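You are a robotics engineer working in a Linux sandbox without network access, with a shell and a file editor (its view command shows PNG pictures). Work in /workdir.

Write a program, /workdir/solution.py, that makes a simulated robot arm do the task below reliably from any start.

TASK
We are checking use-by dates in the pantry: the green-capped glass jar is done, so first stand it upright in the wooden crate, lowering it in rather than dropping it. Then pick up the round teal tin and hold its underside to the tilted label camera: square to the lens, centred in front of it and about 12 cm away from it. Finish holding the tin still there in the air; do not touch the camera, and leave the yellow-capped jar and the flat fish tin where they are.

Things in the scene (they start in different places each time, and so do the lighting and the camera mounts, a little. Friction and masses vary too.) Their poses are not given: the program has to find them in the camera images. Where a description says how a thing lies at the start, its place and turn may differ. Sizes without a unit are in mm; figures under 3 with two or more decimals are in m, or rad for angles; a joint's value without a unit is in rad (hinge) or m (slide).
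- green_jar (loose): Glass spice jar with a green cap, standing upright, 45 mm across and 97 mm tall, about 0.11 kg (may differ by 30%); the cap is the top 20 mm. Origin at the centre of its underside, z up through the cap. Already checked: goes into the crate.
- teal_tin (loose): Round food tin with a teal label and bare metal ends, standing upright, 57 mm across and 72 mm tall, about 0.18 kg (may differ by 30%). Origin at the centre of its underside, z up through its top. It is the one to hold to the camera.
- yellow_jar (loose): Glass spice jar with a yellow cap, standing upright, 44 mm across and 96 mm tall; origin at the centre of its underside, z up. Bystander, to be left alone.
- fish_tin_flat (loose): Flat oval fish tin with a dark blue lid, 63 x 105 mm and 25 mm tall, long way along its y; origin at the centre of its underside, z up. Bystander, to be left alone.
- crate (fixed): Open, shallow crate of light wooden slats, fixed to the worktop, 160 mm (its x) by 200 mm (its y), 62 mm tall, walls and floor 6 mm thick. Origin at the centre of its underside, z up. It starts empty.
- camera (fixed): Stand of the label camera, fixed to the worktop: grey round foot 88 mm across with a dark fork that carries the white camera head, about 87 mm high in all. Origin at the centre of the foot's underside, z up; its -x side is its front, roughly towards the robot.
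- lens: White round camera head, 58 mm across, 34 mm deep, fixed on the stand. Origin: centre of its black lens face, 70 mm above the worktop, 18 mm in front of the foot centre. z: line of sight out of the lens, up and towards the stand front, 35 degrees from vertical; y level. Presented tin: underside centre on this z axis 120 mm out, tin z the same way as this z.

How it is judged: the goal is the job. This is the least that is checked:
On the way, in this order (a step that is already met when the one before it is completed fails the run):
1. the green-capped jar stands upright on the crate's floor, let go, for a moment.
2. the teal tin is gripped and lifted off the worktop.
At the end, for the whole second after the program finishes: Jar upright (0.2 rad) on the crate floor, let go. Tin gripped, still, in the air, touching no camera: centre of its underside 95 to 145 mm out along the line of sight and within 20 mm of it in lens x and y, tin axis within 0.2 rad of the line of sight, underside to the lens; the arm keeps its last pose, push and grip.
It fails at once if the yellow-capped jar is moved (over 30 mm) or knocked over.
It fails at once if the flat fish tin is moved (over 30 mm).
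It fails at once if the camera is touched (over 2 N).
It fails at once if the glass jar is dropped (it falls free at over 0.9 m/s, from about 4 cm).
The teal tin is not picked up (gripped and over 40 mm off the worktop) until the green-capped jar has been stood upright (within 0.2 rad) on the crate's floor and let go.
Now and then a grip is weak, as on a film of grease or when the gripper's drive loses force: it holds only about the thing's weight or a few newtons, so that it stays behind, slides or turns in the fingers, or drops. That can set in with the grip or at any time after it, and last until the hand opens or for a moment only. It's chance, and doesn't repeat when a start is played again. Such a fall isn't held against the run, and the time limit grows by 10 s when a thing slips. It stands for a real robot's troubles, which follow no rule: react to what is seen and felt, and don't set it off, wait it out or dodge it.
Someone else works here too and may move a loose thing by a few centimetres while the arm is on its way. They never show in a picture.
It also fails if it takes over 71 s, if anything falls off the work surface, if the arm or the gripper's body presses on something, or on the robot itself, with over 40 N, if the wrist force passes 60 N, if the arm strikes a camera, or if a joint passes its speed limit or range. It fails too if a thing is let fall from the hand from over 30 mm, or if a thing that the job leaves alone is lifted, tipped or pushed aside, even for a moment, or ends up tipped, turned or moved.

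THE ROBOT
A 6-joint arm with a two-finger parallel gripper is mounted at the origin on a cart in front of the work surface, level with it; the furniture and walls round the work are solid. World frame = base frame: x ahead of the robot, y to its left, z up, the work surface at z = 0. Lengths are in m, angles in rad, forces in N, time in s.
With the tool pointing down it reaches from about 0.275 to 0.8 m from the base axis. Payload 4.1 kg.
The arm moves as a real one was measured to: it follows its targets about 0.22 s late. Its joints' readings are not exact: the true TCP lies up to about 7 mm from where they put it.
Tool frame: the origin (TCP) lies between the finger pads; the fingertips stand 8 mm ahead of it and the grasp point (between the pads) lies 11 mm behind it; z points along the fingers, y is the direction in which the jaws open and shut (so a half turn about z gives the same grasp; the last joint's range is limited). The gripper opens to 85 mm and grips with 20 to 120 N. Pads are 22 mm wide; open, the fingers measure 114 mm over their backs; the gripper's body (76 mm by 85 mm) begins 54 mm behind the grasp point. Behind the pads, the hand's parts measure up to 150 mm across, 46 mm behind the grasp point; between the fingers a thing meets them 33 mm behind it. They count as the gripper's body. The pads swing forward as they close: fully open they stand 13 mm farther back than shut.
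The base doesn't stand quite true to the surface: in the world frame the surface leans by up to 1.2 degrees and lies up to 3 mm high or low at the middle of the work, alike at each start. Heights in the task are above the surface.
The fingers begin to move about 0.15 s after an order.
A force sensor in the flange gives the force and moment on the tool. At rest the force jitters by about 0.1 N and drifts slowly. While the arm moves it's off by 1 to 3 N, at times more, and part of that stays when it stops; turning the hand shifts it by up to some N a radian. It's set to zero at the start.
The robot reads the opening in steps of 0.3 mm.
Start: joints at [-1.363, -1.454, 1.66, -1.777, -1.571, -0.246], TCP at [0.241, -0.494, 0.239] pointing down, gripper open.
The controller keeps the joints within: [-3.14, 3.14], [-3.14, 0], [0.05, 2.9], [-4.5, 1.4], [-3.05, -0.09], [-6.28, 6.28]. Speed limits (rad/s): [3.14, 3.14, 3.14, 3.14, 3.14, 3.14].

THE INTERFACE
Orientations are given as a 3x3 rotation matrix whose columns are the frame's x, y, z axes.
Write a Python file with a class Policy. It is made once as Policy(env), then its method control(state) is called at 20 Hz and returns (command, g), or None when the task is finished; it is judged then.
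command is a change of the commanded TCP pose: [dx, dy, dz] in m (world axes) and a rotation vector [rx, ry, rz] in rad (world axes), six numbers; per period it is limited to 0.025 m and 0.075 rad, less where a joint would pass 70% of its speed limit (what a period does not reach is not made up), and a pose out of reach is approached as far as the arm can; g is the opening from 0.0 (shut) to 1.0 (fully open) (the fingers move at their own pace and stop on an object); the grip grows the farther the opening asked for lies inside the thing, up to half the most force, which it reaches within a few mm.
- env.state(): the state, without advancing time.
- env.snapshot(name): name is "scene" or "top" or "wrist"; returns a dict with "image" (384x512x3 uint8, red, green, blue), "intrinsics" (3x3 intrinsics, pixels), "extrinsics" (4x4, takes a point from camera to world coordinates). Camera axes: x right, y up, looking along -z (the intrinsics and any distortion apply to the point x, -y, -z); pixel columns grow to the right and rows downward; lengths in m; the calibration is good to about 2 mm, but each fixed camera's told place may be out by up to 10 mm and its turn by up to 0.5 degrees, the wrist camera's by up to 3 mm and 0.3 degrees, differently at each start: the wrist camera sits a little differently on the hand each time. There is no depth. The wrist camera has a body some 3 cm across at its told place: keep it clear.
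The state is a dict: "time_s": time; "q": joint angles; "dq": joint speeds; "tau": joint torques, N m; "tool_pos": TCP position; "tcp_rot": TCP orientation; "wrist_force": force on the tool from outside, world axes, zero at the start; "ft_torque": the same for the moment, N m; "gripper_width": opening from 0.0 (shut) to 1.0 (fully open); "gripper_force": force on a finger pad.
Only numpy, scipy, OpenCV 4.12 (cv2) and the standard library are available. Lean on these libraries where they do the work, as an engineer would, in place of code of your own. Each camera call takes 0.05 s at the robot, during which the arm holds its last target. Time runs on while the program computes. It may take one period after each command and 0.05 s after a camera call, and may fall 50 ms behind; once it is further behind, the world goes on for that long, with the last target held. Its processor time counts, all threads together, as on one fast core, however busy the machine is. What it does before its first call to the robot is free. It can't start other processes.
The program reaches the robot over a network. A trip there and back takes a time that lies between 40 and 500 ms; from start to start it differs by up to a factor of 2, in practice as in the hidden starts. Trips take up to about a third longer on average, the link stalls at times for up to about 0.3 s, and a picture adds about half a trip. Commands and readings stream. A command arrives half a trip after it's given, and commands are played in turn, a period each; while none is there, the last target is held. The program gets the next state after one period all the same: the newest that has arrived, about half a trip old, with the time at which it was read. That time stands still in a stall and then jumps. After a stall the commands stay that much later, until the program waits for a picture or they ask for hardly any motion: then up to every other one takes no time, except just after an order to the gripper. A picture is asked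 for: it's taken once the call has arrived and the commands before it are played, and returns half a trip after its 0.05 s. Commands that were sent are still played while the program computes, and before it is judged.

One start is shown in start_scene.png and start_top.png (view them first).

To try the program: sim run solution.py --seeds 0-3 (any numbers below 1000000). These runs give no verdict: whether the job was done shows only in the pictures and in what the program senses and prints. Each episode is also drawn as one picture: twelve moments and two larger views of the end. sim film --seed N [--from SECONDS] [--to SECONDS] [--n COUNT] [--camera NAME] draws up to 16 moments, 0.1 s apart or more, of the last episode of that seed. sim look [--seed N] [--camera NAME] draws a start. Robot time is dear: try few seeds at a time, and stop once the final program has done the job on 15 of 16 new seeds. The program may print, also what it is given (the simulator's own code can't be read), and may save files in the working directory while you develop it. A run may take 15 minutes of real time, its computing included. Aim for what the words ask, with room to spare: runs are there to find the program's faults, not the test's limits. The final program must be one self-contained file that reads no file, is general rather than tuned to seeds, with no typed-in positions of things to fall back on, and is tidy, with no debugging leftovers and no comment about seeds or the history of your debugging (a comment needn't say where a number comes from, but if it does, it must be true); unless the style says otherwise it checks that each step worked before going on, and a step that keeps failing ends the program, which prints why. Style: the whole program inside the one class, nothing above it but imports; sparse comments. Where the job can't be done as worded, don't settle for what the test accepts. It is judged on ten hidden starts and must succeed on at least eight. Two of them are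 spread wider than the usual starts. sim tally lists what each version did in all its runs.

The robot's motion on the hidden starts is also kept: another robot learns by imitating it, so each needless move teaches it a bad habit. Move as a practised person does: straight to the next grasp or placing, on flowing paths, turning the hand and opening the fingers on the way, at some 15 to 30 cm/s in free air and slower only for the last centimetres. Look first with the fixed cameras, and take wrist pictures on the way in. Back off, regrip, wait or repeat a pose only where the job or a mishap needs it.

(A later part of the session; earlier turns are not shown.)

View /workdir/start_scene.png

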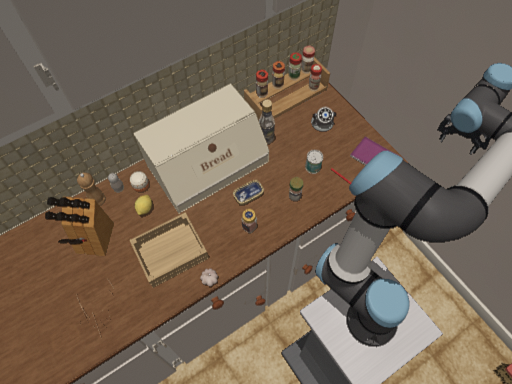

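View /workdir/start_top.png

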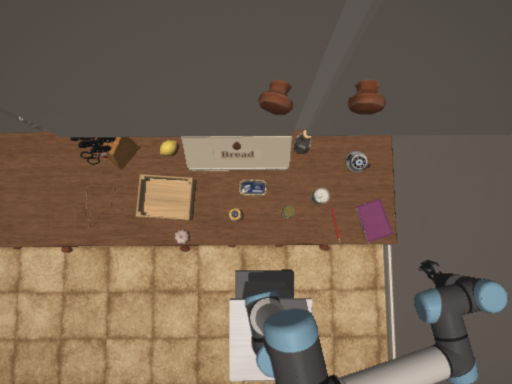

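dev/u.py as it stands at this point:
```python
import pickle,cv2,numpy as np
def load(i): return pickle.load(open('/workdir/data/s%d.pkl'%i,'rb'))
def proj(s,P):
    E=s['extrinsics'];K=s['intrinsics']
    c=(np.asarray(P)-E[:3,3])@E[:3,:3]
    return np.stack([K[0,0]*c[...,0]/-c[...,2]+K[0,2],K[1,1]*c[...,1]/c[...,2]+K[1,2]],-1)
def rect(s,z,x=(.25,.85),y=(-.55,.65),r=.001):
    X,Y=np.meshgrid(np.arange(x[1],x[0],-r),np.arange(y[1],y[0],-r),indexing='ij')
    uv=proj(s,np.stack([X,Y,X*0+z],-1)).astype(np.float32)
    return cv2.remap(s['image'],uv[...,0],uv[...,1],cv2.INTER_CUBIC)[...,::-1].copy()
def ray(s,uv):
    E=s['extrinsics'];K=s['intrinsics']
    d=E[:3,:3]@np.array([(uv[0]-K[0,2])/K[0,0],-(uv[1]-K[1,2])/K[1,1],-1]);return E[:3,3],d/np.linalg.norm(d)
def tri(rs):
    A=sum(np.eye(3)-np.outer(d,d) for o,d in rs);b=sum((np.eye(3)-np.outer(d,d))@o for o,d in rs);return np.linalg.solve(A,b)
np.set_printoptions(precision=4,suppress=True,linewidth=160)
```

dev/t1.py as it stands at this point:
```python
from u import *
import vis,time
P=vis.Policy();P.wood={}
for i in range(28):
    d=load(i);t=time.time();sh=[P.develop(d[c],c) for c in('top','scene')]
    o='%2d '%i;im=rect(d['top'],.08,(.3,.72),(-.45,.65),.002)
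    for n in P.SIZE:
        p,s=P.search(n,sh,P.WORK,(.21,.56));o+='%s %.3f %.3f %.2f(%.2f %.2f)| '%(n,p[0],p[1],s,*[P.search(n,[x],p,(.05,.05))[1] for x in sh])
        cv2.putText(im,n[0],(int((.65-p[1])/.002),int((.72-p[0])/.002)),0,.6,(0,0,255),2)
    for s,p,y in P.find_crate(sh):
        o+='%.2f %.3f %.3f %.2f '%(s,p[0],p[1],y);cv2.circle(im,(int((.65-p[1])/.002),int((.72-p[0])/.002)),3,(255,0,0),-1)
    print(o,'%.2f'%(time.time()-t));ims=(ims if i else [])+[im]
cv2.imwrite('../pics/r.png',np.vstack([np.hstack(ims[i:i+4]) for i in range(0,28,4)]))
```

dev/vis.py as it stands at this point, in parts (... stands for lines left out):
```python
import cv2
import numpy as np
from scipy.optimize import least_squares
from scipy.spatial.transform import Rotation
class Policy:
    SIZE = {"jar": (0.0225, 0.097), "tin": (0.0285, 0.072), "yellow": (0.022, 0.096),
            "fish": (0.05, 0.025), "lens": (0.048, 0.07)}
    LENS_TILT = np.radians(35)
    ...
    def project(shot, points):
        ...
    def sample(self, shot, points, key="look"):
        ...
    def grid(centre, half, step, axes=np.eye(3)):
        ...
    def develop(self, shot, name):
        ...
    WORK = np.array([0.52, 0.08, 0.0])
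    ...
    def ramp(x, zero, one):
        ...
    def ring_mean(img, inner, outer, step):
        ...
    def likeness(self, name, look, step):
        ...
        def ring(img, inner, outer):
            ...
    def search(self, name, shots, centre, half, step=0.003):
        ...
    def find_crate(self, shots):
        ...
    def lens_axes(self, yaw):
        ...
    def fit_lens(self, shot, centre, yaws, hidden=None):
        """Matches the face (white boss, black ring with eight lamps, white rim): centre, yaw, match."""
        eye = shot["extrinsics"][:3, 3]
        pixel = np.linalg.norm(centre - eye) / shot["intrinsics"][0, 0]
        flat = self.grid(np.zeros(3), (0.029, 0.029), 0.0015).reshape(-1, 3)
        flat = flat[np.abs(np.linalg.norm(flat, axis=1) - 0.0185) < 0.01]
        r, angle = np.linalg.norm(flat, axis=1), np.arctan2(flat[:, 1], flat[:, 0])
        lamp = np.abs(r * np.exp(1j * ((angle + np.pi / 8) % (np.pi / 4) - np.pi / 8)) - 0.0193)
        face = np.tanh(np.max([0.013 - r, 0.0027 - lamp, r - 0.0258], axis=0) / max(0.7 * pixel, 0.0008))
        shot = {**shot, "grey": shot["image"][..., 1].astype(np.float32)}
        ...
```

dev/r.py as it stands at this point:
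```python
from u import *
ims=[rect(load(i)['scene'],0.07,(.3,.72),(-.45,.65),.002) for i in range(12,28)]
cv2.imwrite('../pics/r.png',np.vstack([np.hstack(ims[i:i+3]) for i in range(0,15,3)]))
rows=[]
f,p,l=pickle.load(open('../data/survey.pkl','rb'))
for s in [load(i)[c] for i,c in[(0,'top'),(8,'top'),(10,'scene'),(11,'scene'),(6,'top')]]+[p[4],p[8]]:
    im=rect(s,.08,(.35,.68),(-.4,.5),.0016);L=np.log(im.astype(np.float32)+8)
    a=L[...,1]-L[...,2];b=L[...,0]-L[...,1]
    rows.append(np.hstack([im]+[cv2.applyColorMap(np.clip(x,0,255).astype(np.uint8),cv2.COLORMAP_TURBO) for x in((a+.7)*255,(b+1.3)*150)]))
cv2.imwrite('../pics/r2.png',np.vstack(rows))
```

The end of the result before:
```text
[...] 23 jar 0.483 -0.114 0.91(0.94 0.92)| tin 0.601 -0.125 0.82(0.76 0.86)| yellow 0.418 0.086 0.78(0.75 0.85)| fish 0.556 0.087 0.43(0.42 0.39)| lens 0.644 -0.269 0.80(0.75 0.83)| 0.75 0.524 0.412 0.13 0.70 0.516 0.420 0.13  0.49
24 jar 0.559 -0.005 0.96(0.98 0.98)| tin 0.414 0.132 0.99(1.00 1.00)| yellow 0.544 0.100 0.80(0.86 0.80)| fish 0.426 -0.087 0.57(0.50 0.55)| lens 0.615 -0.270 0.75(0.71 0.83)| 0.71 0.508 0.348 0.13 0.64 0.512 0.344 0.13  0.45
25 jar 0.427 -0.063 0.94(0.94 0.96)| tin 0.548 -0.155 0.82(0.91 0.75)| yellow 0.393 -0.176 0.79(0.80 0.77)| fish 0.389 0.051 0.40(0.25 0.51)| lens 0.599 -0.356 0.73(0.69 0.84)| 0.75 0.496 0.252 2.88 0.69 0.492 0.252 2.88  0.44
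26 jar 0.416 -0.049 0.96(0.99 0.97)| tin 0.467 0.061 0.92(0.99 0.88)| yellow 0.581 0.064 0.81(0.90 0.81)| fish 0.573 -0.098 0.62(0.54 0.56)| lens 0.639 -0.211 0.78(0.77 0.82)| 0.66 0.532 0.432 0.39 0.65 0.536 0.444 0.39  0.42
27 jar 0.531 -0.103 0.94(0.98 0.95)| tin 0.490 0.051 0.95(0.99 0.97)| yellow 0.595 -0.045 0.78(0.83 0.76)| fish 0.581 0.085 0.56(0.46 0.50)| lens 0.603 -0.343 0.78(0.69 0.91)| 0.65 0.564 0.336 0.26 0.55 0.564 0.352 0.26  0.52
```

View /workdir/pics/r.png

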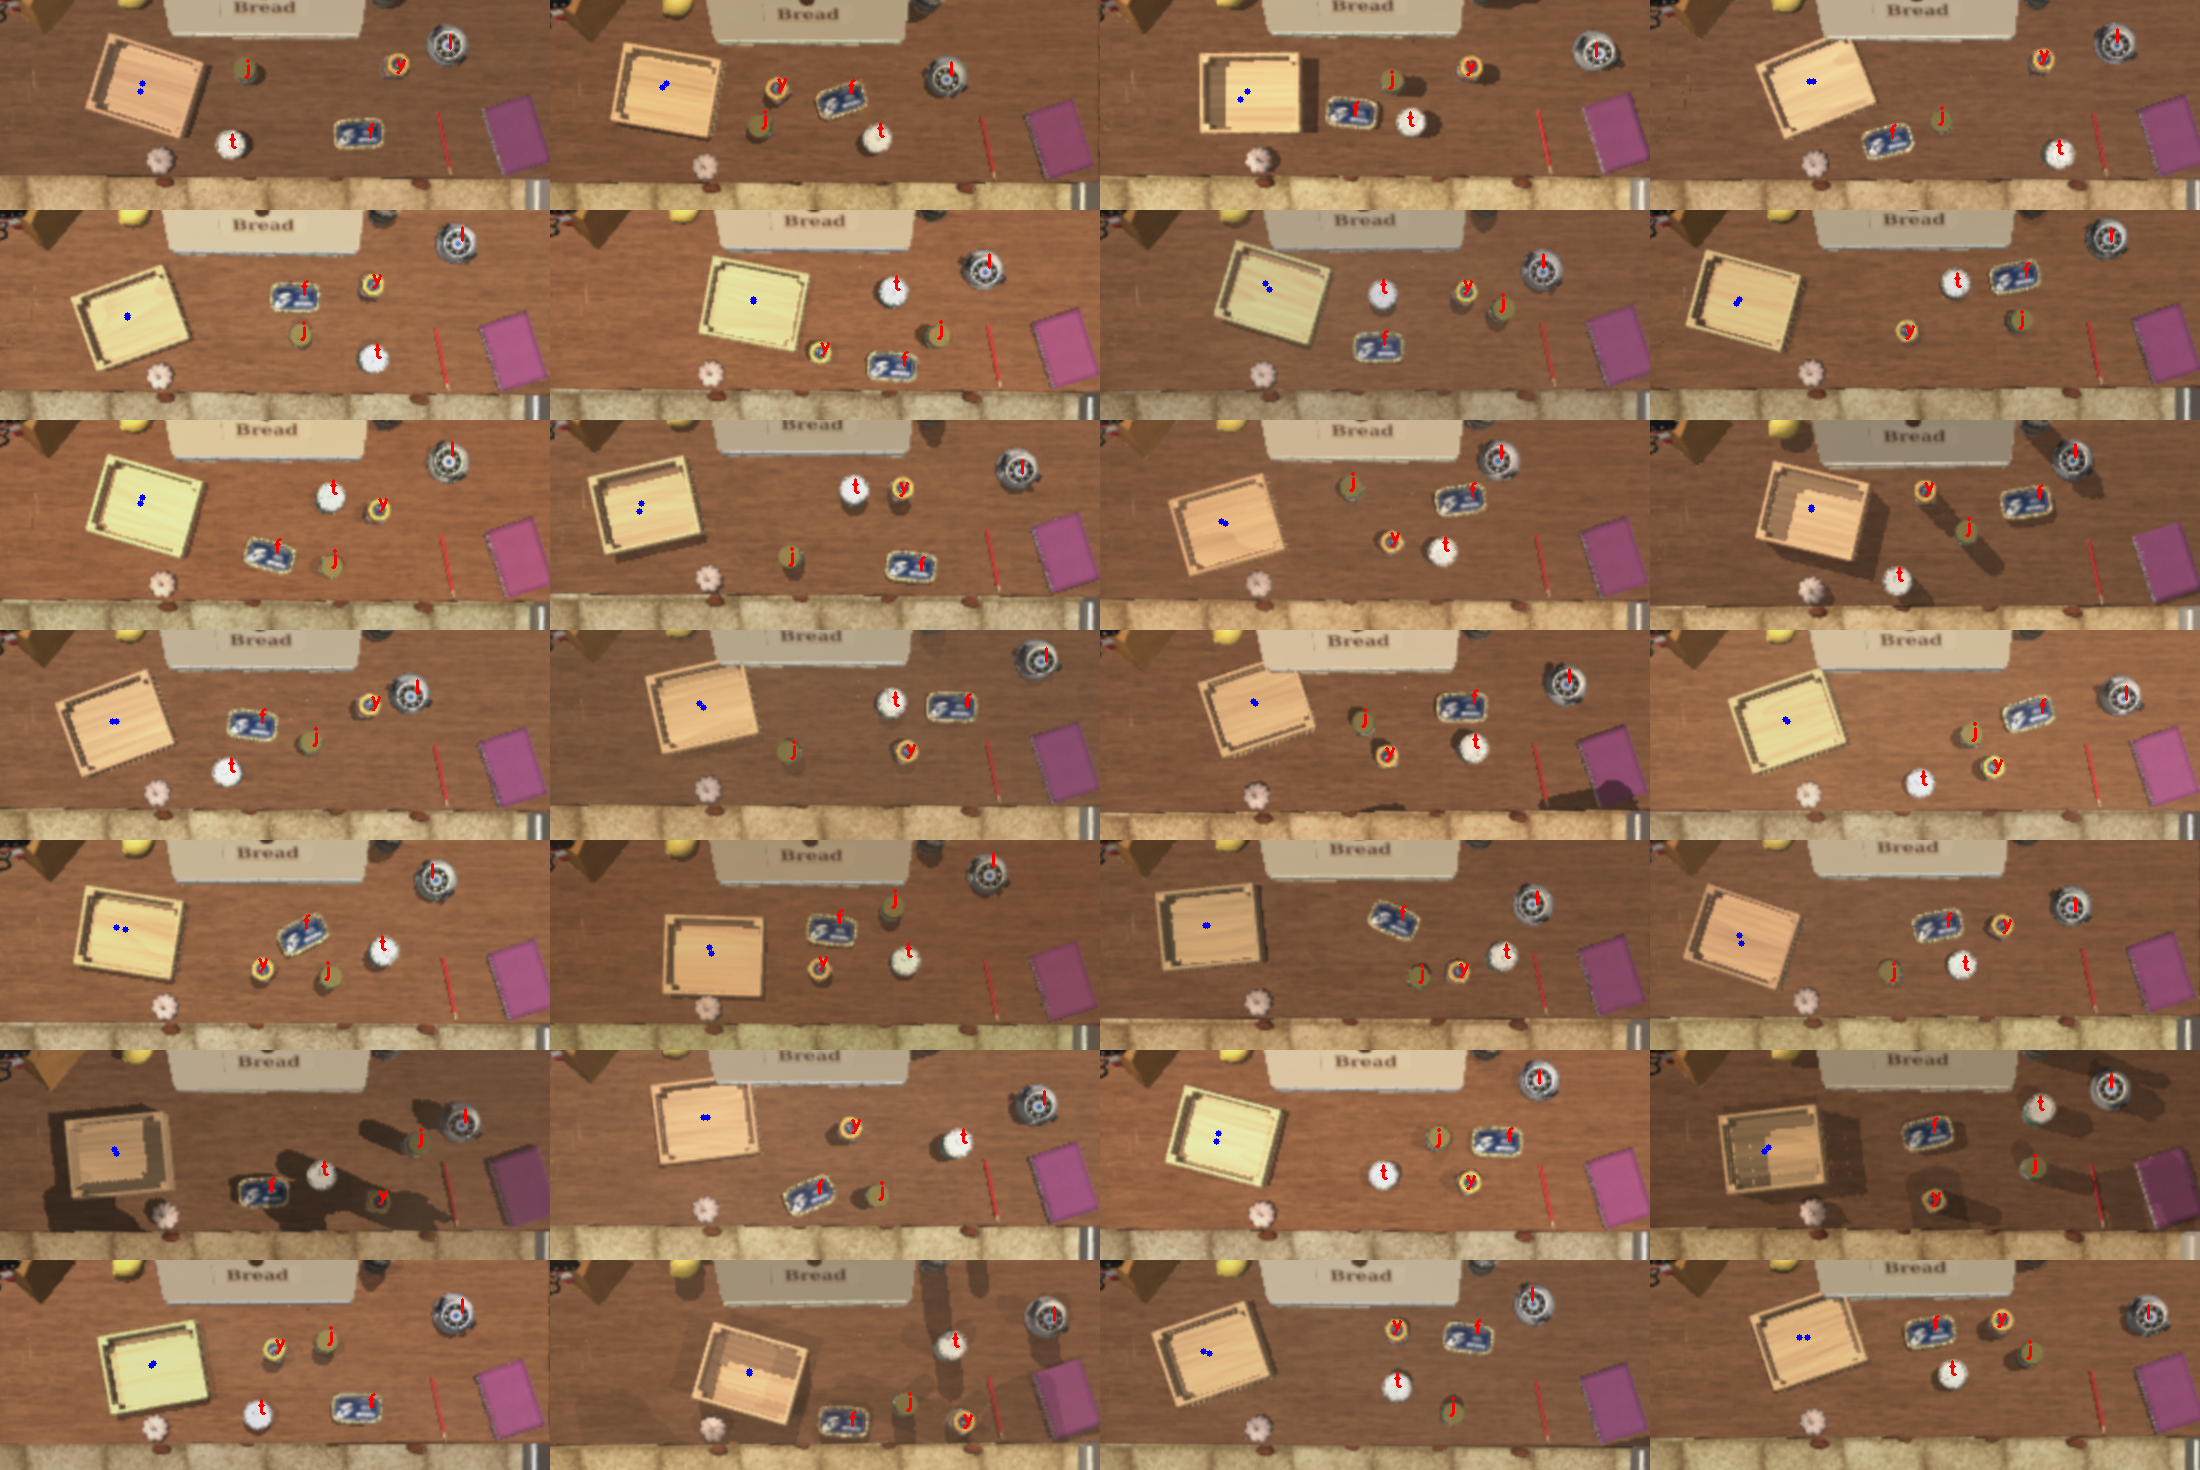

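```bash
cd /workdir; cat > solution.py <<'E'
from collections import deque

import cv2
import numpy as np
from scipy.optimize import least_squares
from scipy.spatial.transform import Rotation


class Policy:
    """Stands the green-capped jar in the crate, then shows the teal tin's underside to the lens.

    A pose is [x, y, z, heading, tilt about world x, tilt about world y]. The job is a generator
    that leads a point along straight legs; the arm is sent that point's running mean.
    """

    DT = 0.05
    FAST, NEAR, TOUCH, TURN = 0.27, 0.09, 0.02, 1.1
    WORK = np.array([0.52, 0.08, 0.0])  # middle of the searched part of the worktop
    SIZE = {"jar": (0.0225, 0.097), "tin": (0.0285, 0.072), "yellow": (0.022, 0.096),
            "fish": (0.05, 0.025), "lens": (0.05, 0.07)}  # radius, height of the top face
    CRATE_HALF, CRATE_TOP, CRATE_FLOOR = np.array([0.08, 0.1]), 0.062, 0.006
    LENS_TILT, LENS_GAP = np.radians(35), 0.12
    OPENING, BITE = 0.085, 0.031  # BITE: how far the TCP goes below a thing's top

    class Mishap(Exception):
        pass

    class Failure(Exception):
        pass

    def __init__(self, env):
        self.env = env
        self.wood, self.at = {}, {}
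        self.grip, self.held = 1.0, None
        self.job = self.run()

    def control(self, state):
        self.state = state
        try:
            return next(self.job, None)
        except (self.Failure, self.Mishap) as why:
            print("Stopped:", why)
            return None

    # ---- the job

    def run(self):
        self.sent = self.pose()
        self.lead = self.sent.copy()
        self.trail = deque([self.lead.copy()] * 7, maxlen=7)
        self.forces = deque([self.state["wrist_force"]], maxlen=12)
        self.survey()
        yield from self.pick("jar")
        yield from self.place()
        yield from self.pick("tin")
        yield from self.present()

    def pick(self, name):
        for _ in range(4):
            top = self.at[name]
            heading = self.best_heading(top - [0, 0, self.BITE], name)
            yield from self.travel(np.r_[top + [0, 0, 0.07], heading, 0, 0], name)
            yield from self.move(np.r_[top + [0, 0, 0.03], heading, 0, 0], 0.15)
            yield from self.wait(3)
            shot = self.look("wrist")
            if not self.spot(shot, name):
                raise self.Failure("not seen")
            if np.linalg.norm((self.at[name] - top)[:2]) < 0.018:
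                break
        top = self.at[name]
        yield from self.move(np.r_[top + [0, 0, 0.012], heading, 0, 0], self.NEAR)
        yield from self.move(np.r_[top - [0, 0, self.BITE], heading, 0, 0], self.NEAR)
        yield from self.settle(0.006)
        self.grip = 0.0
        for _ in range(40):
            yield from self.wait(1)
            if self.state["gripper_force"] > 15:
                break
        yield from self.wait(2)
        self.look("wrist")
        self.held, self.hang = name, self.lead[2]

    def place(self):
        spot = np.r_[self.crate[:2], self.hang + self.CRATE_FLOOR]
        heading = self.best_heading(spot, "jar")
        yield from self.travel(np.r_[spot + [0, 0, 0.06], heading, 0, 0], "jar")
        yield from self.move(np.r_[spot + [0, 0, 0.015], heading, 0, 0], 0.12)
        self.look("wrist")
        yield from self.wait(3)
        base = np.median(self.forces, axis=0)[2]
        while self.state["wrist_force"][2] - base < 4:
            self.lead[2] -= self.TOUCH * self.DT
            yield from self.wait(1)
            if self.lead[2] < spot[2] - 0.03:
                raise self.Failure("no floor")
        self.halt()
        yield from self.wait(4)
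        self.grip, self.held = 1.0, None
        while self.state["gripper_width"] < 0.8:
            yield from self.wait(1)
        self.at["jar"] = np.r_[self.lead[:2], 0.103]

    def present(self):
        for k in range(3):
            axes = self.lens_axes(self.lens_yaw)
            tilt = self.LENS_TILT * -axes[:2, 1]
            goal = np.r_[self.at["lens"] + axes[:, 2] * (self.LENS_GAP + 0.072 - self.BITE), self.lead[3], tilt]
            if k == 0:
                yield from self.travel(goal, "tin")
            else:
                yield from self.move(goal, self.NEAR)
                yield from self.settle(0.001)
            self.spot_lens(self.look("wrist"))
        self.look("scene")

    # ---- motion

    @staticmethod
    def rotation(pose):
        return Rotation.from_rotvec([*pose[4:], 0]) * Rotation.from_euler("xz", [np.pi, pose[3]])

    def pose(self):
        R = self.state["tcp_rot"]
        tilt = Rotation.align_vectors(R[:, 2], [0, 0, -1])[0]
        x = tilt.inv().apply(R[:, 0])
        return np.r_[self.state["tool_pos"], np.arctan2(x[1], x[0]), tilt.as_rotvec()[:2]]

    def wait(self, periods):
        for _ in range(periods):
            self.trail.append(self.lead.copy())
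            step = np.mean(self.trail, axis=0) - self.sent
            step /= max(1, np.linalg.norm(step[:3]) / 0.02, np.linalg.norm(step[3:]) / 0.065)
            turn = self.rotation(self.sent + step) * self.rotation(self.sent).inv()
            self.sent = self.sent + step
            yield np.r_[step[:3], turn.as_rotvec()], self.grip
            self.forces.append(self.state["wrist_force"])

    def move(self, goal, speed):
        way = goal - self.lead
        periods = max(1, round(max(np.linalg.norm(way[:3]) / speed, np.linalg.norm(way[3:]) / self.TURN) / self.DT))
        for _ in range(periods):
            self.lead = self.lead + way / periods
            yield from self.wait(1)

    def settle(self, within):
        for _ in range(30):
            yield from self.wait(1)
            if np.abs(self.sent - self.lead).max() < 1e-6 and np.linalg.norm(
                    self.state["tool_pos"] - self.lead[:3]) < within:
                return

    def halt(self):
        self.lead[:3] = self.state["tool_pos"]
        self.lead[3:] = self.sent[3:]
        self.trail.extend([self.lead.copy()] * self.trail.maxlen)

    def height_under(self, xy, reach, skip=None):
        """Height of the tallest thing within reach of each of the points."""
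        local = np.abs((xy - self.crate[:2]) @ self.crate_axes) - self.CRATE_HALF
        height = np.where(np.abs(local.max(axis=-1) + 0.003) < reach + 0.003, self.CRATE_TOP, 0.0)
        for name, top in self.at.items():
            if name != skip:
                near = np.linalg.norm(xy - top[:2], axis=-1) < self.SIZE[name][0] + reach
                height = np.maximum(height, near * (top[2] + 0.02 * (name == "lens")))
        back = xy[..., 0] + reach - 0.645  # the bread bin's sloping front bounds the free space
        return np.maximum(height, (back > 0) * np.minimum(0.075 + 1.35 * back, 0.22))

    def best_heading(self, tcp, name):
        """The heading that leaves room round the open hand for the least turning."""
        parts = np.array([(x, side * y, z) for side in (-1, 1) for x, y, z in (
            (-0.012, 0.057, -0.008), (0.012, 0.057, -0.008), (-0.018, 0.075, 0.03), (0.018, 0.075, 0.03),
            (0.038, 0.043, 0.06), (-0.038, 0.043, 0.06))] + [(0.095, -0.023, 0.115), (0.07, -0.023, 0.115)])
        headings = np.arange(-2.4, 2.0, 0.1)
        xy = (parts[:, 0] + 1j * parts[:, 1]) * np.exp(1j * headings)[:, None]
        xy = tcp[:2] + np.stack([xy.real, xy.imag], axis=-1)
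        cost = 0.5 * np.abs(headings - self.lead[3]) + 0.6 * np.abs(headings + 0.2)
        for reach, weight in ((0.0, 20), (0.004, 6), (0.008, 4), (0.013, 2), (0.02, 1), (0.03, 0.4)):
            cost += weight * (self.height_under(xy, reach, name) > tcp[2] + parts[:, 2]).any(axis=1)
        return headings[cost.argmin()]

    def travel(self, goal, name):
        """Up if need be, then along a taut line over whatever lies between."""
        start = self.lead.copy()
        share = np.linspace(0, 1, 41)
        line = start + share[:, None] * (goal - start)
        hang = self.hang if self.held else 0.015
        need = np.maximum(self.height_under(line[:, :2], 0.055, self.held) + hang + 0.03,
                          self.height_under(line[:, :2], 0.09, self.held) * (line[:, 0] < 0.55) + 0.04)
        need = np.maximum(need, 0.13 if start[2] < 0.13 else 0)
        need[[0, -1]] = max(need[0], start[2]), goal[2]
        need = np.minimum(need, max(0.21, start[2]))
        i = 0
        if need[0] > start[2] + 0.003:
            yield from self.move(np.r_[start[:2], min(need[0], start[2] + 0.015), start[3:]], 0.12)
            yield from self.move(np.r_[start[:2], need[0], start[3:]], 0.22)
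        while i < 40:
            slope = (need[i + 1:] - need[i]) / np.arange(1, 41 - i)
            i = 40 - np.argmax(slope[::-1] > slope.max() - 1e-9)
            yield from self.move(np.r_[line[i, :2], need[i], line[i, 3:]], self.FAST)

    # ---- seeing

    def look(self, camera):
        """A picture with shadow-free channels: greenness and blueness (worktop 0, grey 1), log light."""
        shot = dict(self.env.snapshot(camera))
        rgb = cv2.LUT(shot["image"], np.log(np.arange(256, dtype=np.float32) + 8))
        shot["look"] = cv2.transform(rgb, np.array([[-1, 1, 0], [0, -1, 1], [0.3, 0.5, 0.2]]))
        few = self.sample(shot, self.grid(self.WORK, (0.12, 0.5), 0.006)).reshape(-1, 3)
        wood = few[(few[:, 0] < -0.25) & (few[:, 1] < -0.15)]
        if len(wood) > 200:
            self.wood[camera] = np.median(wood, axis=0)
        green, blue, light = self.wood.get(camera, (-0.45, -0.5, 4.6))
        scale = np.array([[-1 / green, 0, 0, 1], [0, -1 / blue, 0, 1], [0, 0, 1, -light]], float)
        shot["look"] = cv2.transform(shot["look"], scale)
        return shot

    @staticmethod
    def project(shot, points):
        E, K = shot["extrinsics"], shot["intrinsics"]
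        c = (points - E[:3, 3]) @ (E[:3, :3] * [1, -1, -1] @ K.T)
        return c[..., :2] / np.maximum(c[..., 2:], 1e-3)

    def sample(self, shot, points):
        uv = self.project(shot, points).astype(np.float32)
        return cv2.remap(shot["look"], uv, None, cv2.INTER_LINEAR)

    @staticmethod
    def grid(centre, half, step, axes=np.eye(3)):
        u, v = (np.arange(-round(h / step), round(h / step) + 1) * step for h in half)
        return centre + u[:, None, None] * axes[:, 0] + v[None, :, None] * axes[:, 1]

    @staticmethod
    def ramp(x, zero, one):
        return np.clip((x - zero) / (one - zero), 0, 1)

    def colour(self, name, look):
        green, blue, light = np.moveaxis(look, -1, 0)
        ramp = self.ramp
        if name == "jar":
            return ramp(green, 0.3, 0.55) * ramp(green, 1.7, 1.3) * ramp(blue, 0.15, -0.2)
        return ramp(green, 0.55, 0.8) * ramp(blue, 0.3, 0.55) * ramp(blue, 1.9, 1.5) * ramp(light, -0.3, 0.2)

    def likeness(self, name, look, step):
        """How much each cell of a plane looks like the middle of the thing's top, up to 1."""
        green, blue, light = cv2.split(look)
        ramp = self.ramp

        def ring(img, inner, outer):
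            n = int(outer / step)
            r = np.hypot(*np.mgrid[-n:n + 1, -n:n + 1]) * step
            kernel = ((r >= inner) & (r <= outer)).astype(np.float32)
            return cv2.filter2D(img, -1, kernel / kernel.sum(), borderType=cv2.BORDER_CONSTANT)

        if name in ("jar", "tin"):
            top, r = self.colour(name, look), self.SIZE[name][0]
            return ring(top, 0, r - 0.0015) - ring(top, r + 0.0025, r + 0.01)
        if name == "yellow":
            return np.sqrt(np.abs(ring(ramp(blue, -0.1, -0.7), 0.014, 0.021) * ring(ramp(blue, 0.3, 1.2), 0, 0.009)))
        if name == "fish":
            lid = ramp(blue, 1.1, 1.6) * ramp(green, 0.8, 1.1)
            return ring(lid, 0, 0.03) - ring(lid, 0.06, 0.07)
        grey = ring(ramp(green, 0.5, 0.8) * ramp(blue, 0.3, 0.6), 0, 0.028)
        dot = ring(blue, 0, 0.005) - ring(blue, 0.011, 0.024)
        return grey * ramp(dot, 0, 1.2) * ramp(ring(light, 0, 0.01) - ring(light, 0.015, 0.024), 0, 0.3)

    def search(self, name, shots, centre, half, step=0.003):
        """Where the pictures best agree on the thing's top, at the centre's height: point, score."""
        plane = self.grid(centre, half, step)
        maps = [self.likeness(name, self.sample(s, plane), step) for s in shots]
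        n = round(0.015 / step)
        total = sum(cv2.dilate(m, np.ones((2 * n + 1,) * 2)) + 0.1 * m for m in maps) / len(maps) / 1.1
        i, j = np.unravel_index(total.argmax(), total.shape)
        near = np.s_[max(i - 2 * n, 0):i + 2 * n + 1, max(j - 2 * n, 0):j + 2 * n + 1]
        peaks = [plane[near].reshape(-1, 3)[m[near].argmax()] for m in maps]
        return np.average(peaks, axis=0, weights=[max(m[near].max(), 1e-3) ** 2 for m in maps]), total[i, j]

    def survey(self):
        shots = [self.look("top"), self.look("scene")]
        for name, (_, height) in self.SIZE.items():
            self.at[name], score = self.search(name, shots, self.WORK + [0, 0, height], (0.22, 0.56), 0.0035)
            if score < (0.15 if name == "fish" else 0.3):
                raise self.Failure(f"the fixed cameras do not show the {name}")
        fits = [self.fit_crate(shot, self.WORK, (0.26, 0.7), 0.008, np.arange(0, np.pi, 0.2)) for shot in shots]
        _, centre, yaw = max(fits, key=lambda fit: fit[0])
        fits = [self.fit_crate(shot, centre, (0.17, 0.17), 0.004, yaw + np.arange(-2, 3) * 0.07) for shot in shots]
        score, self.crate, yaw = (np.mean(column, axis=0) for column in zip(*fits))
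        if score < 0.25:
            raise self.Failure("the fixed cameras do not show the crate")
        self.crate_axes = Rotation.from_euler("z", yaw).as_matrix()[:2, :2]
        lens = self.at["lens"]
        yaws = np.arctan2(lens[1], lens[0]) + np.arange(-0.7, 0.71, 0.1)
        self.lens_yaw = self.fit_lens(shots[1], yaws, 0.018)[1]

    def fit_crate(self, shot, centre, half, step, yaws):
        plane = self.grid(np.r_[centre[:2], self.CRATE_TOP], half, step)
        green, blue, light = cv2.split(self.sample(shot, plane))
        pale = self.ramp(green, 0.1, 0.3) * self.ramp(np.abs(blue), 0.55, 0.35) + self.ramp(light, 0, 0.6)
        fits = []
        for yaw in yaws:
            local = self.grid(np.zeros(3), (0.144, 0.144), step, Rotation.from_euler("z", -yaw).as_matrix())
            out = (np.abs(local[..., :2]) - self.CRATE_HALF).max(axis=-1)
            rim, whole, around = (out <= 0) & (out > -0.008), out <= 0, (out > 0.002) & (out < 0.014)
            kernel = (rim / rim.sum() + whole / whole.sum()) / 4 - around / around.sum() / 2
            _, score, _, (j, i) = cv2.minMaxLoc(cv2.filter2D(pale, -1, kernel.astype(np.float32)))
            fits.append((score, plane[i, j], yaw))
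        return max(fits, key=lambda fit: fit[0])

    def fit_top(self, shot, name, centre, axes=np.eye(3)):
        """Fits the rim of a round top; its size gives the range. Returns centre, share of rim seen."""
        radius, eye = self.SIZE[name][0], shot["extrinsics"][:3, 3]
        angles = np.linspace(0, 2 * np.pi, 72, endpoint=False)
        spokes = np.c_[np.cos(angles), np.sin(angles)]
        for span in (0.007, 0.003):
            radii = radius + np.arange(-span - 0.001, span + 0.001, 0.00025)
            look = self.sample(shot, centre + radii[:, None] * (spokes @ axes[:, :2].T)[:, None])
            top = self.colour(name, look)
            edge = np.linalg.norm((look[:, 6:] - look[:, :-6]) * [1, 0.7, 0.5], axis=-1)
            edge = np.minimum(edge, 1.0) * (top[:, :-6] - top[:, 6:])
            edge = cv2.blur(edge, (3, 1))
            good = edge.max(axis=1) > 0.15
            if good.sum() < 15:
                return centre, 0.0
            rim = (radii[3:-3][edge.argmax(axis=1), None] * spokes)[good]

            def miss(p):
                return (np.linalg.norm(rim - p[:2], axis=1) - p[2]) * 1000

            fit = least_squares(miss, [0, 0, radius], loss="cauchy", f_scale=0.5, x_scale=0.001, max_nfev=15)
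            centre = eye + (centre + axes[:, :2] @ fit.x[:2] - eye) * radius / fit.x[2]
        return centre, (np.abs(fit.fun) < 0.9).sum() / len(angles)

    def spot(self, shot, name):
        guess, score = self.search(name, [shot], self.at[name], (0.11, 0.11), 0.002)
        if score < 0.35:
            return False
        top, seen = self.fit_top(shot, name, guess)
        self.at[name] = top if seen > 0.5 and abs(top[2] - guess[2]) < 0.016 else guess
        return True

    def lens_axes(self, yaw):
        return Rotation.from_euler("yz", [-self.LENS_TILT, yaw]).as_matrix()

    def in_view(self, shot, points):
        """Which points are in the picture and not behind the hand or the held tin."""
        u, v = np.moveaxis(self.project(shot, points), -1, 0)
        seen = (u > 2) & (u < 509) & (v > 2) & (v < 381)
        if self.held:
            eye = self.mount[:3, 3]
            E = self.mount @ np.linalg.inv(shot["extrinsics"])
            ray = points @ E[:3, :3].T + E[:3, 3] - eye
            for z in np.linspace(-self.BITE, self.hang, 5):
                seen &= np.linalg.norm(eye[:2] + ray[..., :2] * (z - eye[2]) / ray[..., 2:], axis=-1) > 0.031
            seen &= v < 240
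        return seen

    def fit_lens(self, shot, yaws, spread):
        """Matches the face (white boss, black ring with eight lamps, white rim): centre, yaw, match."""
        centre, eye = self.at["lens"], shot["extrinsics"][:3, 3]
        blur = max(0.7 * np.linalg.norm(centre - eye) / shot["intrinsics"][0, 0], 0.0008)
        flat = self.grid(np.zeros(3), (0.0285, 0.0285), 0.0015)
        r, angle = np.linalg.norm(flat, axis=-1), np.arctan2(flat[..., 1], flat[..., 0])
        lamp = np.abs(r * np.exp(1j * ((angle + np.pi / 8) % (np.pi / 4) - np.pi / 8)) - 0.0193)
        face = np.tanh(np.max([0.013 - r, 0.0027 - lamp, r - 0.0258], axis=0) / blur).astype(np.float32)
        mask = ((r > 0.0085) & (r < 0.0285)).astype(np.float32)
        fits = []
        for yaw in yaws:
            plane = self.grid(centre, (0.0285 + spread,) * 2, 0.0015, self.lens_axes(yaw))
            light, seen = self.sample(shot, plane)[..., 2], self.in_view(shot, plane).astype(np.float32)
            n, sx, sy, sxx, syy, sxy = (cv2.matchTemplate(seen * light ** a, mask * face ** b, cv2.TM_CCORR)
                                        for a, b in ((0, 0), (1, 0), (0, 1), (2, 0), (0, 2), (1, 1)))
            match = (n * sxy - sx * sy) / np.sqrt(np.maximum((n * sxx - sx ** 2) * (n * syy - sy ** 2), 1))
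            _, score, _, (j, i) = cv2.minMaxLoc(match * (n > 0.4 * mask.sum()))
            fits.append((score, plane[i + len(flat) // 2, j + len(flat) // 2], yaw))
        score, centre, yaw = max(fits, key=lambda fit: fit[0])
        if score < 0.3:
            return centre, yaw, 0.0
        use = (mask > 0) & self.in_view(shot, centre + flat @ self.lens_axes(yaw).T)
        flat, face = flat[use][None], face[use] - face[use].mean()
        face /= np.linalg.norm(face)

        def miss(p):
            light = self.sample(shot, centre + p[:3] * 0.01 + flat @ self.lens_axes(yaw + p[3] * 0.3).T)[0, :, 2]
            light = light - light.mean()
            return np.r_[light / max(np.linalg.norm(light), 1e-6) - face, 0.04 * p[2]]

        def slope(p):
            return np.array([miss(p + d) - miss(p - d) for d in np.eye(4) * 0.04]).T / 0.08

        fit = least_squares(miss, np.zeros(4), slope, max_nfev=8)
        return centre + fit.x[:3] * 0.01, yaw + fit.x[3] * 0.3, 1 - fit.cost

    def spot_lens(self, shot):
        bearing = np.arctan2(self.at["lens"][1], self.at["lens"][0])
        centre, yaw, match = self.fit_lens(shot, bearing + np.arange(-0.75, 0.76, 0.125), 0.021)
        if match > 0.6:
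            self.at["lens"], self.lens_yaw = centre, yaw
        return match > 0.6
E
python3 - <<'E'
s=open('/workdir/solution.py').read()
s=s.replace("        self.survey()\n","        self.survey()\n        self.mount = np.array([[0,.9522,.3054,.0779],[1,0,0,.0228],[0,.3054,-.9522,-.1348],[0,0,0,1]])\n")
open('/workdir/solution.py','w').write(s)
E
cd dev; cat > t1.py <<'E'
from u import *
import sys,time;sys.path.insert(0,'..')
from solution import Policy
class Env:
    def snapshot(s,n): return s.d[n]
e=Env()
for i in range(28):
    e.d=load(i);P=Policy(e);t=time.time();P.survey();t=time.time()-t
    l=P.at['lens'];b=np.arctan2(l[1],l[0]);ys=b+np.arange(-.7,.71,.1)
    print(i,'%.2f'%t,P.crate,'bear %.2f'%b,[ '%.2f %.2f'%P.fit_lens(P.look(c),ys,.018)[1:] for c in('scene','top')])
e.d=load(5);P=Policy(e);P.survey();at=dict(P.at)
f,p,l=pickle.load(open('../data/survey.pkl','rb'))
for s in p:
    e.d={'wrist':s};P.at=dict(at);sh=P.look('wrist');t=time.time()
    print('lens',P.fit_lens(sh,-.36+np.arange(-.75,.76,.125),.021),time.time()-t,P.wood['wrist'])
    for n in('jar','tin'):
        t=time.time();g,sc=P.search(n,[sh],P.at[n],(.11,.11),.002);print('     ',n,g,'%.2f'%sc,P.fit_top(sh,n,g),'%.3f'%(time.time()-t))
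E
OMP_NUM_THREADS=1 python3 t1.py
```

```text
0 0.36 [0.544 0.366 0.062] bear -0.38 ['-0.88 0.80', '-0.88 0.78']
1 0.26 [0.548 0.42  0.062] bear -0.25 ['-0.66 0.79', '-0.67 0.77']
2 0.26 [0.528 0.362 0.062] bear -0.51 ['-0.55 0.76', '-0.52 0.77']
3 0.34 [0.556 0.328 0.062] bear -0.42 ['-0.75 0.79', '-0.72 0.78']
4 0.26 [0.506 0.396 0.062] bear -0.39 ['-0.79 0.80', '-0.80 0.73']
5 0.24 [0.538 0.244 0.062] bear -0.35 ['-0.56 0.79', '-0.57 0.76']
6 0.22 [0.566 0.316 0.062] bear -0.37 ['-0.76 0.80', '-0.76 0.76']
7 0.30 [0.536 0.474 0.062] bear -0.39 ['0.11 0.77', '0.04 0.69']
8 0.24 [0.558 0.366 0.062] bear -0.37 ['-0.04 0.79', '-1.00 0.78']
9 0.25 [0.544 0.47  0.062] bear -0.44 ['-0.54 0.76', '-0.54 0.74']
10 0.25 [0.514 0.404 0.062] bear -0.23 ['0.04 0.81', '-0.93 0.72']
11 0.24 [0.542 0.328 0.062] bear -0.30 ['0.17 0.74', '-0.74 0.72']
12 0.24 [0.536 0.42  0.062] bear -0.30 ['-0.52 0.76', '-0.53 0.75']
13 0.21 [0.568 0.346 0.062] bear -0.48 ['-0.49 0.79', '-0.50 0.73']
14 0.21 [0.574 0.342 0.062] bear -0.43 ['-0.12 0.78', '-0.21 0.70']
15 0.21 [0.538 0.378 0.062] bear -0.48 ['-0.61 0.77', '-0.61 0.76']
16 0.22 [0.542 0.408 0.062] bear -0.32 ['0.06 0.76', '-0.87 0.71']
17 0.23 [0.498 0.33  0.062] bear -0.33 ['-0.59 0.79', '-0.60 0.77']
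18 0.27 [ 0.198 -0.244  0.062] bear -0.36 ['-0.07 0.80', '-1.04 0.74']
19 0.27 [0.52  0.47  0.062] bear -0.33 ['-0.76 0.77', '-0.77 0.72']
20 0.28 [0.516 0.418 0.062] bear -0.45 ['-0.72 0.79', '-0.70 0.74']
21 0.31 [ 0.196 -0.252  0.062] bear -0.50 ['-0.82 0.80', '-0.82 0.79']
22 0.30 [0.544 0.414 0.062] bear -0.33 ['0.08 0.74', '-0.86 0.77']
23 0.27 [0.52  0.416 0.062] bear -0.40 ['-0.14 0.80', '-1.12 0.74']
24 0.24 [0.51  0.348 0.062] bear -0.41 ['-0.64 0.77', '-0.66 0.75']
25 0.24 [0.494 0.252 0.062] bear -0.53 ['-0.72 0.79', '-0.71 0.73']
26 0.27 [0.534 0.438 0.062] bear -0.32 ['-0.04 0.78', '-1.02 0.72']
27 0.26 [0.566 0.344 0.062] bear -0.52 ['-0.72 0.79', '-0.73 0.77']
lens (array([ 0.576 , -0.2167,  0.058 ]), np.float64(-1.1099999999999999), 0.0) 0.05804634094238281 [-0.4463 -0.6461  4.8725]
      jar [ 0.399  -0.1228  0.097 ] 0.01 (array([ 0.399 , -0.1228,  0.097 ]), 0.0) 0.006
      tin [ 0.452  -0.1473  0.072 ] 0.00 (array([ 0.452 , -0.1473,  0.072 ]), 0.0) 0.005
lens (array([ 0.6063, -0.2227,  0.0661]), np.float64(-0.5783034954137122), np.float64(0.9397036852720172)) 0.05950808525085449 [-0.4351 -0.6316  4.9337]
      jar [ 0.467  -0.1288  0.097 ] 0.55 (array([ 0.4702, -0.1183,  0.0859]), np.float64(0.5138888888888888)) 0.017
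      tin [ 0.568  -0.0713  0.072 ] 0.37 (array([ 0.5974,  0.0316, -0.0128]), np.float64(0.19444444444444445)) 0.018
lens (array([ 0.6009, -0.2255,  0.0674]), np.float64(-0.589042339713962), np.float64(0.9354092672251842)) 0.07665586471557617 [-0.4004 -0.6323  5.0179]
      jar [ 0.471  -0.1288  0.097 ] 0.65 (array([ 0.4585, -0.1215,  0.0843]), np.float64(0.4722222222222222)) 0.013
      tin [ 0.562  -0.0413  0.072 ] 0.80 (array([ 0.5634, -0.0409,  0.0728]), np.float64(0.6527777777777778)) 0.012
lens (array([ 0.6068, -0.2285,  0.0669]), np.float64(0.29075230174954836), np.float64(0.880561969532231)) 0.07762980461120605 [-0.4438 -0.6337  4.8914]
      jar [ 0.473  -0.1288  0.097 ] 0.86 (array([ 0.4721, -0.1277,  0.0886]), np.float64(0.8472222222222222)) 0.009
      tin [ 0.568  -0.0393  0.072 ] 0.66 (array([ 0.5637, -0.0432,  0.0762]), np.float64(0.5694444444444444)) 0.010
lens (array([ 0.6034, -0.2285,  0.0682]), np.float64(-0.5823769173627664), np.float64(0.9578411961866373)) 0.06174969673156738 [-0.4223 -0.6395  4.9854]
      jar [ 0.471  -0.1288  0.097 ] 0.93 (array([ 0.4674, -0.1285,  0.0917]), np.float64(0.9861111111111112)) 0.011
      tin [ 0.564  -0.0393  0.072 ] 0.96 (array([ 0.5637, -0.0413,  0.0733]), np.float64(0.9861111111111112)) 0.011
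lens (array([ 0.6034, -0.2285,  0.0694]), np.float64(-0.5893918831037471), np.float64(0.9596134118441136)) 0.060567378997802734 [-0.4412 -0.6347  4.8815]
      jar [ 0.471  -0.1288  0.097 ] 0.84 (array([ 0.467 , -0.1284,  0.0924]), np.float64(1.0)) 0.008
      tin [ 0.564  -0.0393  0.072 ] 0.94 (array([ 0.5637, -0.041 ,  0.0728]), np.float64(0.9722222222222222)) 0.012
lens (array([ 0.6018, -0.2308,  0.07  ]), np.float64(-0.5905139477831545), np.float64(0.9547761659090033)) 0.055652618408203125 [-0.4372 -0.626   4.846 ]
      jar [ 0.475  -0.1348  0.097 ] 0.24 (array([ 0.4644, -0.1329,  0.0901]), np.float64(0.3055555555555556)) 0.014
      tin [ 0.564  -0.0433  0.072 ] 0.93 (array([ 0.5635, -0.0414,  0.0731]), np.float64(0.9722222222222222)) 0.011
lens (array([ 0.6091, -0.207 ,  0.0734]), np.float64(-0.10999999999999999), 0.0) 0.058016061782836914 [-0.4332 -0.6309  4.9151]
      jar [ 0.455  -0.1168  0.097 ] 0.19 (array([ 0.455 , -0.1168,  0.097 ]), 0.0) 0.006
      tin [ 0.564  -0.0433  0.072 ] 0.90 (array([ 0.5634, -0.0413,  0.0731]), np.float64(0.9861111111111112)) 0.012
lens (array([ 0.6172, -0.2071,  0.0666]), np.float64(-0.985), 0.0) 0.05411124229431152 [-0.4359 -0.6237  4.728 ]
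      jar [ 0.469  -0.1308  0.097 ] 0.85 (array([ 0.4678, -0.1333,  0.0927]), np.float64(1.0)) 0.010
      tin [ 0.564  -0.0413  0.072 ] 0.98 (array([ 0.5639, -0.0408,  0.076 ]), np.float64(1.0)) 0.010
lens (array([ 0.576 , -0.2167,  0.058 ]), np.float64(-1.1099999999999999), 0.0) 0.054117679595947266 [-0.4345 -0.62    4.7344]
      jar [ 0.471  -0.1308  0.097 ] 0.85 (array([ 0.4678, -0.1342,  0.0928]), np.float64(1.0)) 0.012
      tin [ 0.562  -0.0413  0.072 ] 0.97 (array([ 0.5639, -0.0403,  0.0761]), np.float64(0.9722222222222222)) 0.011
lens (array([ 0.576 , -0.2167,  0.058 ]), np.float64(-1.1099999999999999), 0.0) 0.05219006538391113 [-0.437  -0.6254  4.7588]
      jar [ 0.467  -0.1248  0.097 ] 0.38 (array([ 0.4633, -0.1462,  0.0854]), np.float64(0.4722222222222222)) 0.012
      tin [ 0.562  -0.0413  0.072 ] 0.96 (array([ 0.5635, -0.0384,  0.0767]), np.float64(0.9305555555555556)) 0.011
```

```bash
cd /workdir; python3 - <<'E'
s=open('solution.py').read()
s=s.replace('"jar": (0.0225, 0.097)','"jar": (0.0218, 0.097)')
s=s.replace('''        fits = [self.fit_crate(shot, self.WORK, (0.26, 0.7), 0.008, np.arange(0, np.pi, 0.2)) for shot in shots]
        _, centre, yaw = max(fits, key=lambda fit: fit[0])
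        fits = [self.fit_crate(shot, centre, (0.17, 0.17), 0.004, yaw + np.arange(-2, 3) * 0.07) for shot in shots]
''','''        _, centre, yaw = self.fit_crate(shots[0], self.WORK, (0.13, 0.55), 0.006, np.arange(0, np.pi, 0.17))
        fits = [self.fit_crate(shot, centre, (0.03, 0.03), 0.004, yaw + np.arange(-2, 3) * 0.07) for shot in shots]
''')
s=s.replace("self.CRATE_TOP], half, step)","self.CRATE_TOP], np.add(half, 0.144), step)")
s=s.replace("cv2.minMaxLoc(cv2.filter2D(pale, -1, kernel.astype(np.float32)))\n            fits.append((score, plane[i, j], yaw))","cv2.minMaxLoc(cv2.matchTemplate(pale, kernel.astype(np.float32), cv2.TM_CCORR))\n            fits.append((score, plane[i + len(kernel) // 2, j + len(kernel) // 2], yaw))")
s=s.replace('''        yaws = np.arctan2(lens[1], lens[0]) + np.arange(-0.7, 0.71, 0.1)
        self.lens_yaw = self.fit_lens(shots[1], yaws, 0.018)[1]
''','''        yaws = np.arctan2(lens[1], lens[0]) + np.arange(-1.2, 1.21, 0.1)
        faces = [self.search("lens", [shot], lens, (0.05, 0.05), 0.001)[0] for shot in shots]
        yaw = max(yaws, key=lambda a: sum(self.foot_match(shot, face, a) for shot, face in zip(shots, faces)))
        self.rough=yaw
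        self.lens_yaw = self.fit_lens(shots[1], yaw + np.arange(-0.3, 0.31, 0.1), 0.018)[1]

    def foot_match(self, shot, lens, yaw):
        """How well the stand's grey foot shows where this turn of the stand would put it."""
        angles = np.linspace(0, 2 * np.pi, 48, endpoint=False)
        foot = np.array([lens[0] + 0.018 * np.cos(yaw), lens[1] + 0.018 * np.sin(yaw), 0.005])
        rings = foot + np.multiply.outer([0.037, 0.041, 0.047, 0.051], np.c_[np.cos(angles), np.sin(angles), 0 * angles])
        grey = np.clip(self.sample(shot, rings)[..., 0], 0, 1)
        return grey[:2].mean() - grey[2:].mean()
''')
s=s.replace('''        bearing = np.arctan2(self.at["lens"][1], self.at["lens"][0])
        centre, yaw, match = self.fit_lens(shot, bearing + np.arange(-0.75, 0.76, 0.125), 0.021)''','''        centre, yaw, match = self.fit_lens(shot, self.lens_yaw + np.arange(-0.3, 0.31, 0.15), 0.021)''')
open('solution.py','w').write(s)
E
cd dev; cat > t1.py <<'E'
from u import *
import sys,time;sys.path.insert(0,'..')
from solution import Policy
class Env:
    def snapshot(s,n): return s.d[n]
e=Env()
for i in range(28):
    e.d=load(i);P=Policy(e);t=time.time();P.survey();t=time.time()-t
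    print(i,'%.2f'%t,P.crate,'%.2f %.2f'%(P.rough,P.lens_yaw))
E
OMP_NUM_THREADS=1 python3 t1.py
cat > wrap.py <<'E'

import pickle as _pk
_Base = Policy
class Policy(_Base):
    def __init__(s, env):
        s.L=[];s.pics=[];s.ev=[];s.key=None
        super().__init__(env)
    def note(s,*a):
        np.set_printoptions(precision=4,suppress=True,linewidth=200)
        print('%.2f'%s.state['time_s'],*[round(float(x),3) if isinstance(x,(float,np.floating)) else x for x in a])
    def look(s,c):
        sh=super().look(c)
        if s.key is None: s.key=int(abs(sh['extrinsics'][0,3])*1e7)%100000;print('KEY',s.key)
        s.pics.append(dict({k:sh[k] for k in('image','intrinsics','extrinsics')},cam=c,t=s.state['time_s'],held=s.held,st=s.state,at=dict(s.at)))
        return sh
    def control(s,st):
        c=super().control(st);s.L.append((st,s.sent.copy(),s.grip,s.held))
        if c is None: _pk.dump((s.L,s.pics),open('/workdir/data/r%d.pkl'%s.key,'wb'))
        return c
def _tr(n,gen):
    f=getattr(_Base,n)
    def g(s,*a,**k):
        s.note('>',n,*[x for x in a if not isinstance(x,(dict,list))]);r=yield from f(s,*a,**k);return r
    def h(s,*a,**k):
        r=f(s,*a,**k);s.note(n,*[x for x in a if isinstance(x,str)],'=',*(r if isinstance(r,tuple) else [r]));return r
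    setattr(Policy,n,g if gen else h)
for n in 'pick place present set_down find right_up recover'.split():
    if hasattr(_Base,n):_tr(n,1)
for n in 'fit_top fit_lens best_heading in_hand fit_lying'.split():
    if hasattr(_Base,n):_tr(n,0)
_Base.Mishap.__init__=lambda s,*a:(Exception.__init__(s,*a),print('MISHAP',*a))[0]
E
cat > go.sh <<'E'
cd /workdir; cat solution.py dev/wrap.py $2 > dev/dbg.py; sim run dev/dbg.py --seeds $1 > dev/run.log; cat dev/run.log >> dev/all.log
python3 - <<'P'
import re,os
for b in re.split(r'(?m)^(?=seed \d+:)',open('dev/run.log').read()):
    m=re.match(r'seed (\d+):.*?KEY (\d+)',b,re.S)
    if m and os.path.exists('data/r%s.pkl'%m[2]): os.rename('data/r%s.pkl'%m[2],'data/run%s.pkl'%m[1])
P
cat dev/run.log
E
cat > pv.py <<'E'
from u import *
import sys
ims=[]
for sd in sys.argv[1:]:
    L,p=pickle.load(open('/workdir/data/run%s.pkl'%sd,'rb'))
    for s in p[2:]:
        im=s['image'][...,::-1].copy();cv2.putText(im,'%s %.1f'%(sd,s['t']),(5,20),0,.6,(255,0,0),2);ims.append(im)
while len(ims)%4:ims.append(ims[0]*0)
cv2.imwrite('/workdir/pics/r.png',np.vstack([np.hstack(ims[i:i+4]) for i in range(0,len(ims),4)]))
E
cat > lg.py <<'E'
from u import *
import sys
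L,p=pickle.load(open('/workdir/data/run%s.pkl'%sys.argv[1],'rb'))
for st,c,g,h in L:
    if float(sys.argv[2])<=st['time_s']<=float(sys.argv[3]): print('%.2f'%st['time_s'],c[:3],st['tool_pos'],st['wrist_force'].round(1),'g%.2f w%.1f f%.1f'%(g,st['gripper_width']*85,st['gripper_force']),h)
E
bash go.sh 5
```

```text
0 0.28 [0.542 0.366 0.062] -0.88 -0.88
1 0.24 [0.548 0.42  0.062] -0.65 -0.66
2 0.19 [0.53  0.362 0.062] -0.51 -0.55
3 0.18 [0.556 0.328 0.062] -0.72 -0.75
4 0.23 [0.506 0.396 0.062] -0.79 -0.79
5 0.20 [0.536 0.244 0.062] -0.55 -0.56
6 0.27 [0.564 0.316 0.062] -0.77 -0.76
7 0.27 [0.536 0.472 0.062] -0.79 -0.79
8 0.25 [0.558 0.366 0.062] -0.97 -0.98
9 0.19 [0.546 0.47  0.062] -0.54 -0.54
10 0.29 [0.514 0.404 0.062] -0.93 -0.91
11 0.17 [0.542 0.33  0.062] -0.80 -0.73
12 0.17 [0.538 0.42  0.062] -0.60 -0.52
13 0.17 [0.568 0.348 0.062] -0.48 -0.49
14 0.17 [0.576 0.344 0.062] -1.13 -1.08
15 0.16 [0.538 0.378 0.062] -0.58 -0.61
16 0.16 [0.542 0.408 0.062] -0.92 -0.87
17 0.16 [0.498 0.328 0.062] -0.63 -0.59
18 0.17 [0.55  0.438 0.062] -1.06 -1.01
19 0.17 [0.52  0.47  0.062] -0.83 -0.76
20 0.17 [0.516 0.418 0.062] -0.75 -0.72
21 0.17 [0.584 0.34  0.062] -0.80 -0.82
22 0.17 [0.542 0.412 0.062] -0.83 -0.83
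23 0.17 [0.52  0.416 0.062] -1.10 -1.11
24 0.17 [0.51  0.346 0.062] -0.71 -0.64
25 0.16 [0.494 0.252 0.062] -0.73 -0.72
26 0.17 [0.534 0.44  0.062] -1.02 -1.00
27 0.19 [0.566 0.344 0.062] -0.72 -0.72
seed 5: ran (17.44 s)
  peaks (forces smoothed over 0.04 s; joint_speed as a share of its limit): {'wrist_N': 39.69, 'joint_speed': 0.36}
  printed:
    KEY 42716
    0.00 fit_lens = [ 0.612  -0.2287  0.0635] -0.559 0.789
    0.00 > pick jar
    0.00 best_heading jar = -0.2
    2.33 fit_top jar = [ 0.4703 -0.1293  0.096 ] 0.917
    4.37 > place
    4.37 best_heading jar = -0.2
    9.10 > pick tin
    9.10 best_heading tin = -0.2
    10.94 fit_top tin = [ 0.5632 -0.0416  0.0731] 1.0
    12.81 > present
    14.02 fit_lens = [ 0.6031 -0.2306  0.0679] -0.588 0.962
    14.98 fit_lens = [ 0.6063 -0.2292  0.0662] -0.583 0.961
    15.79 fit_lens = [ 0.6063 -0.2291  0.0659] -0.583 0.962
seed 5 drawn, picture: /workdir/pics/film_32_5.png
1 run
```

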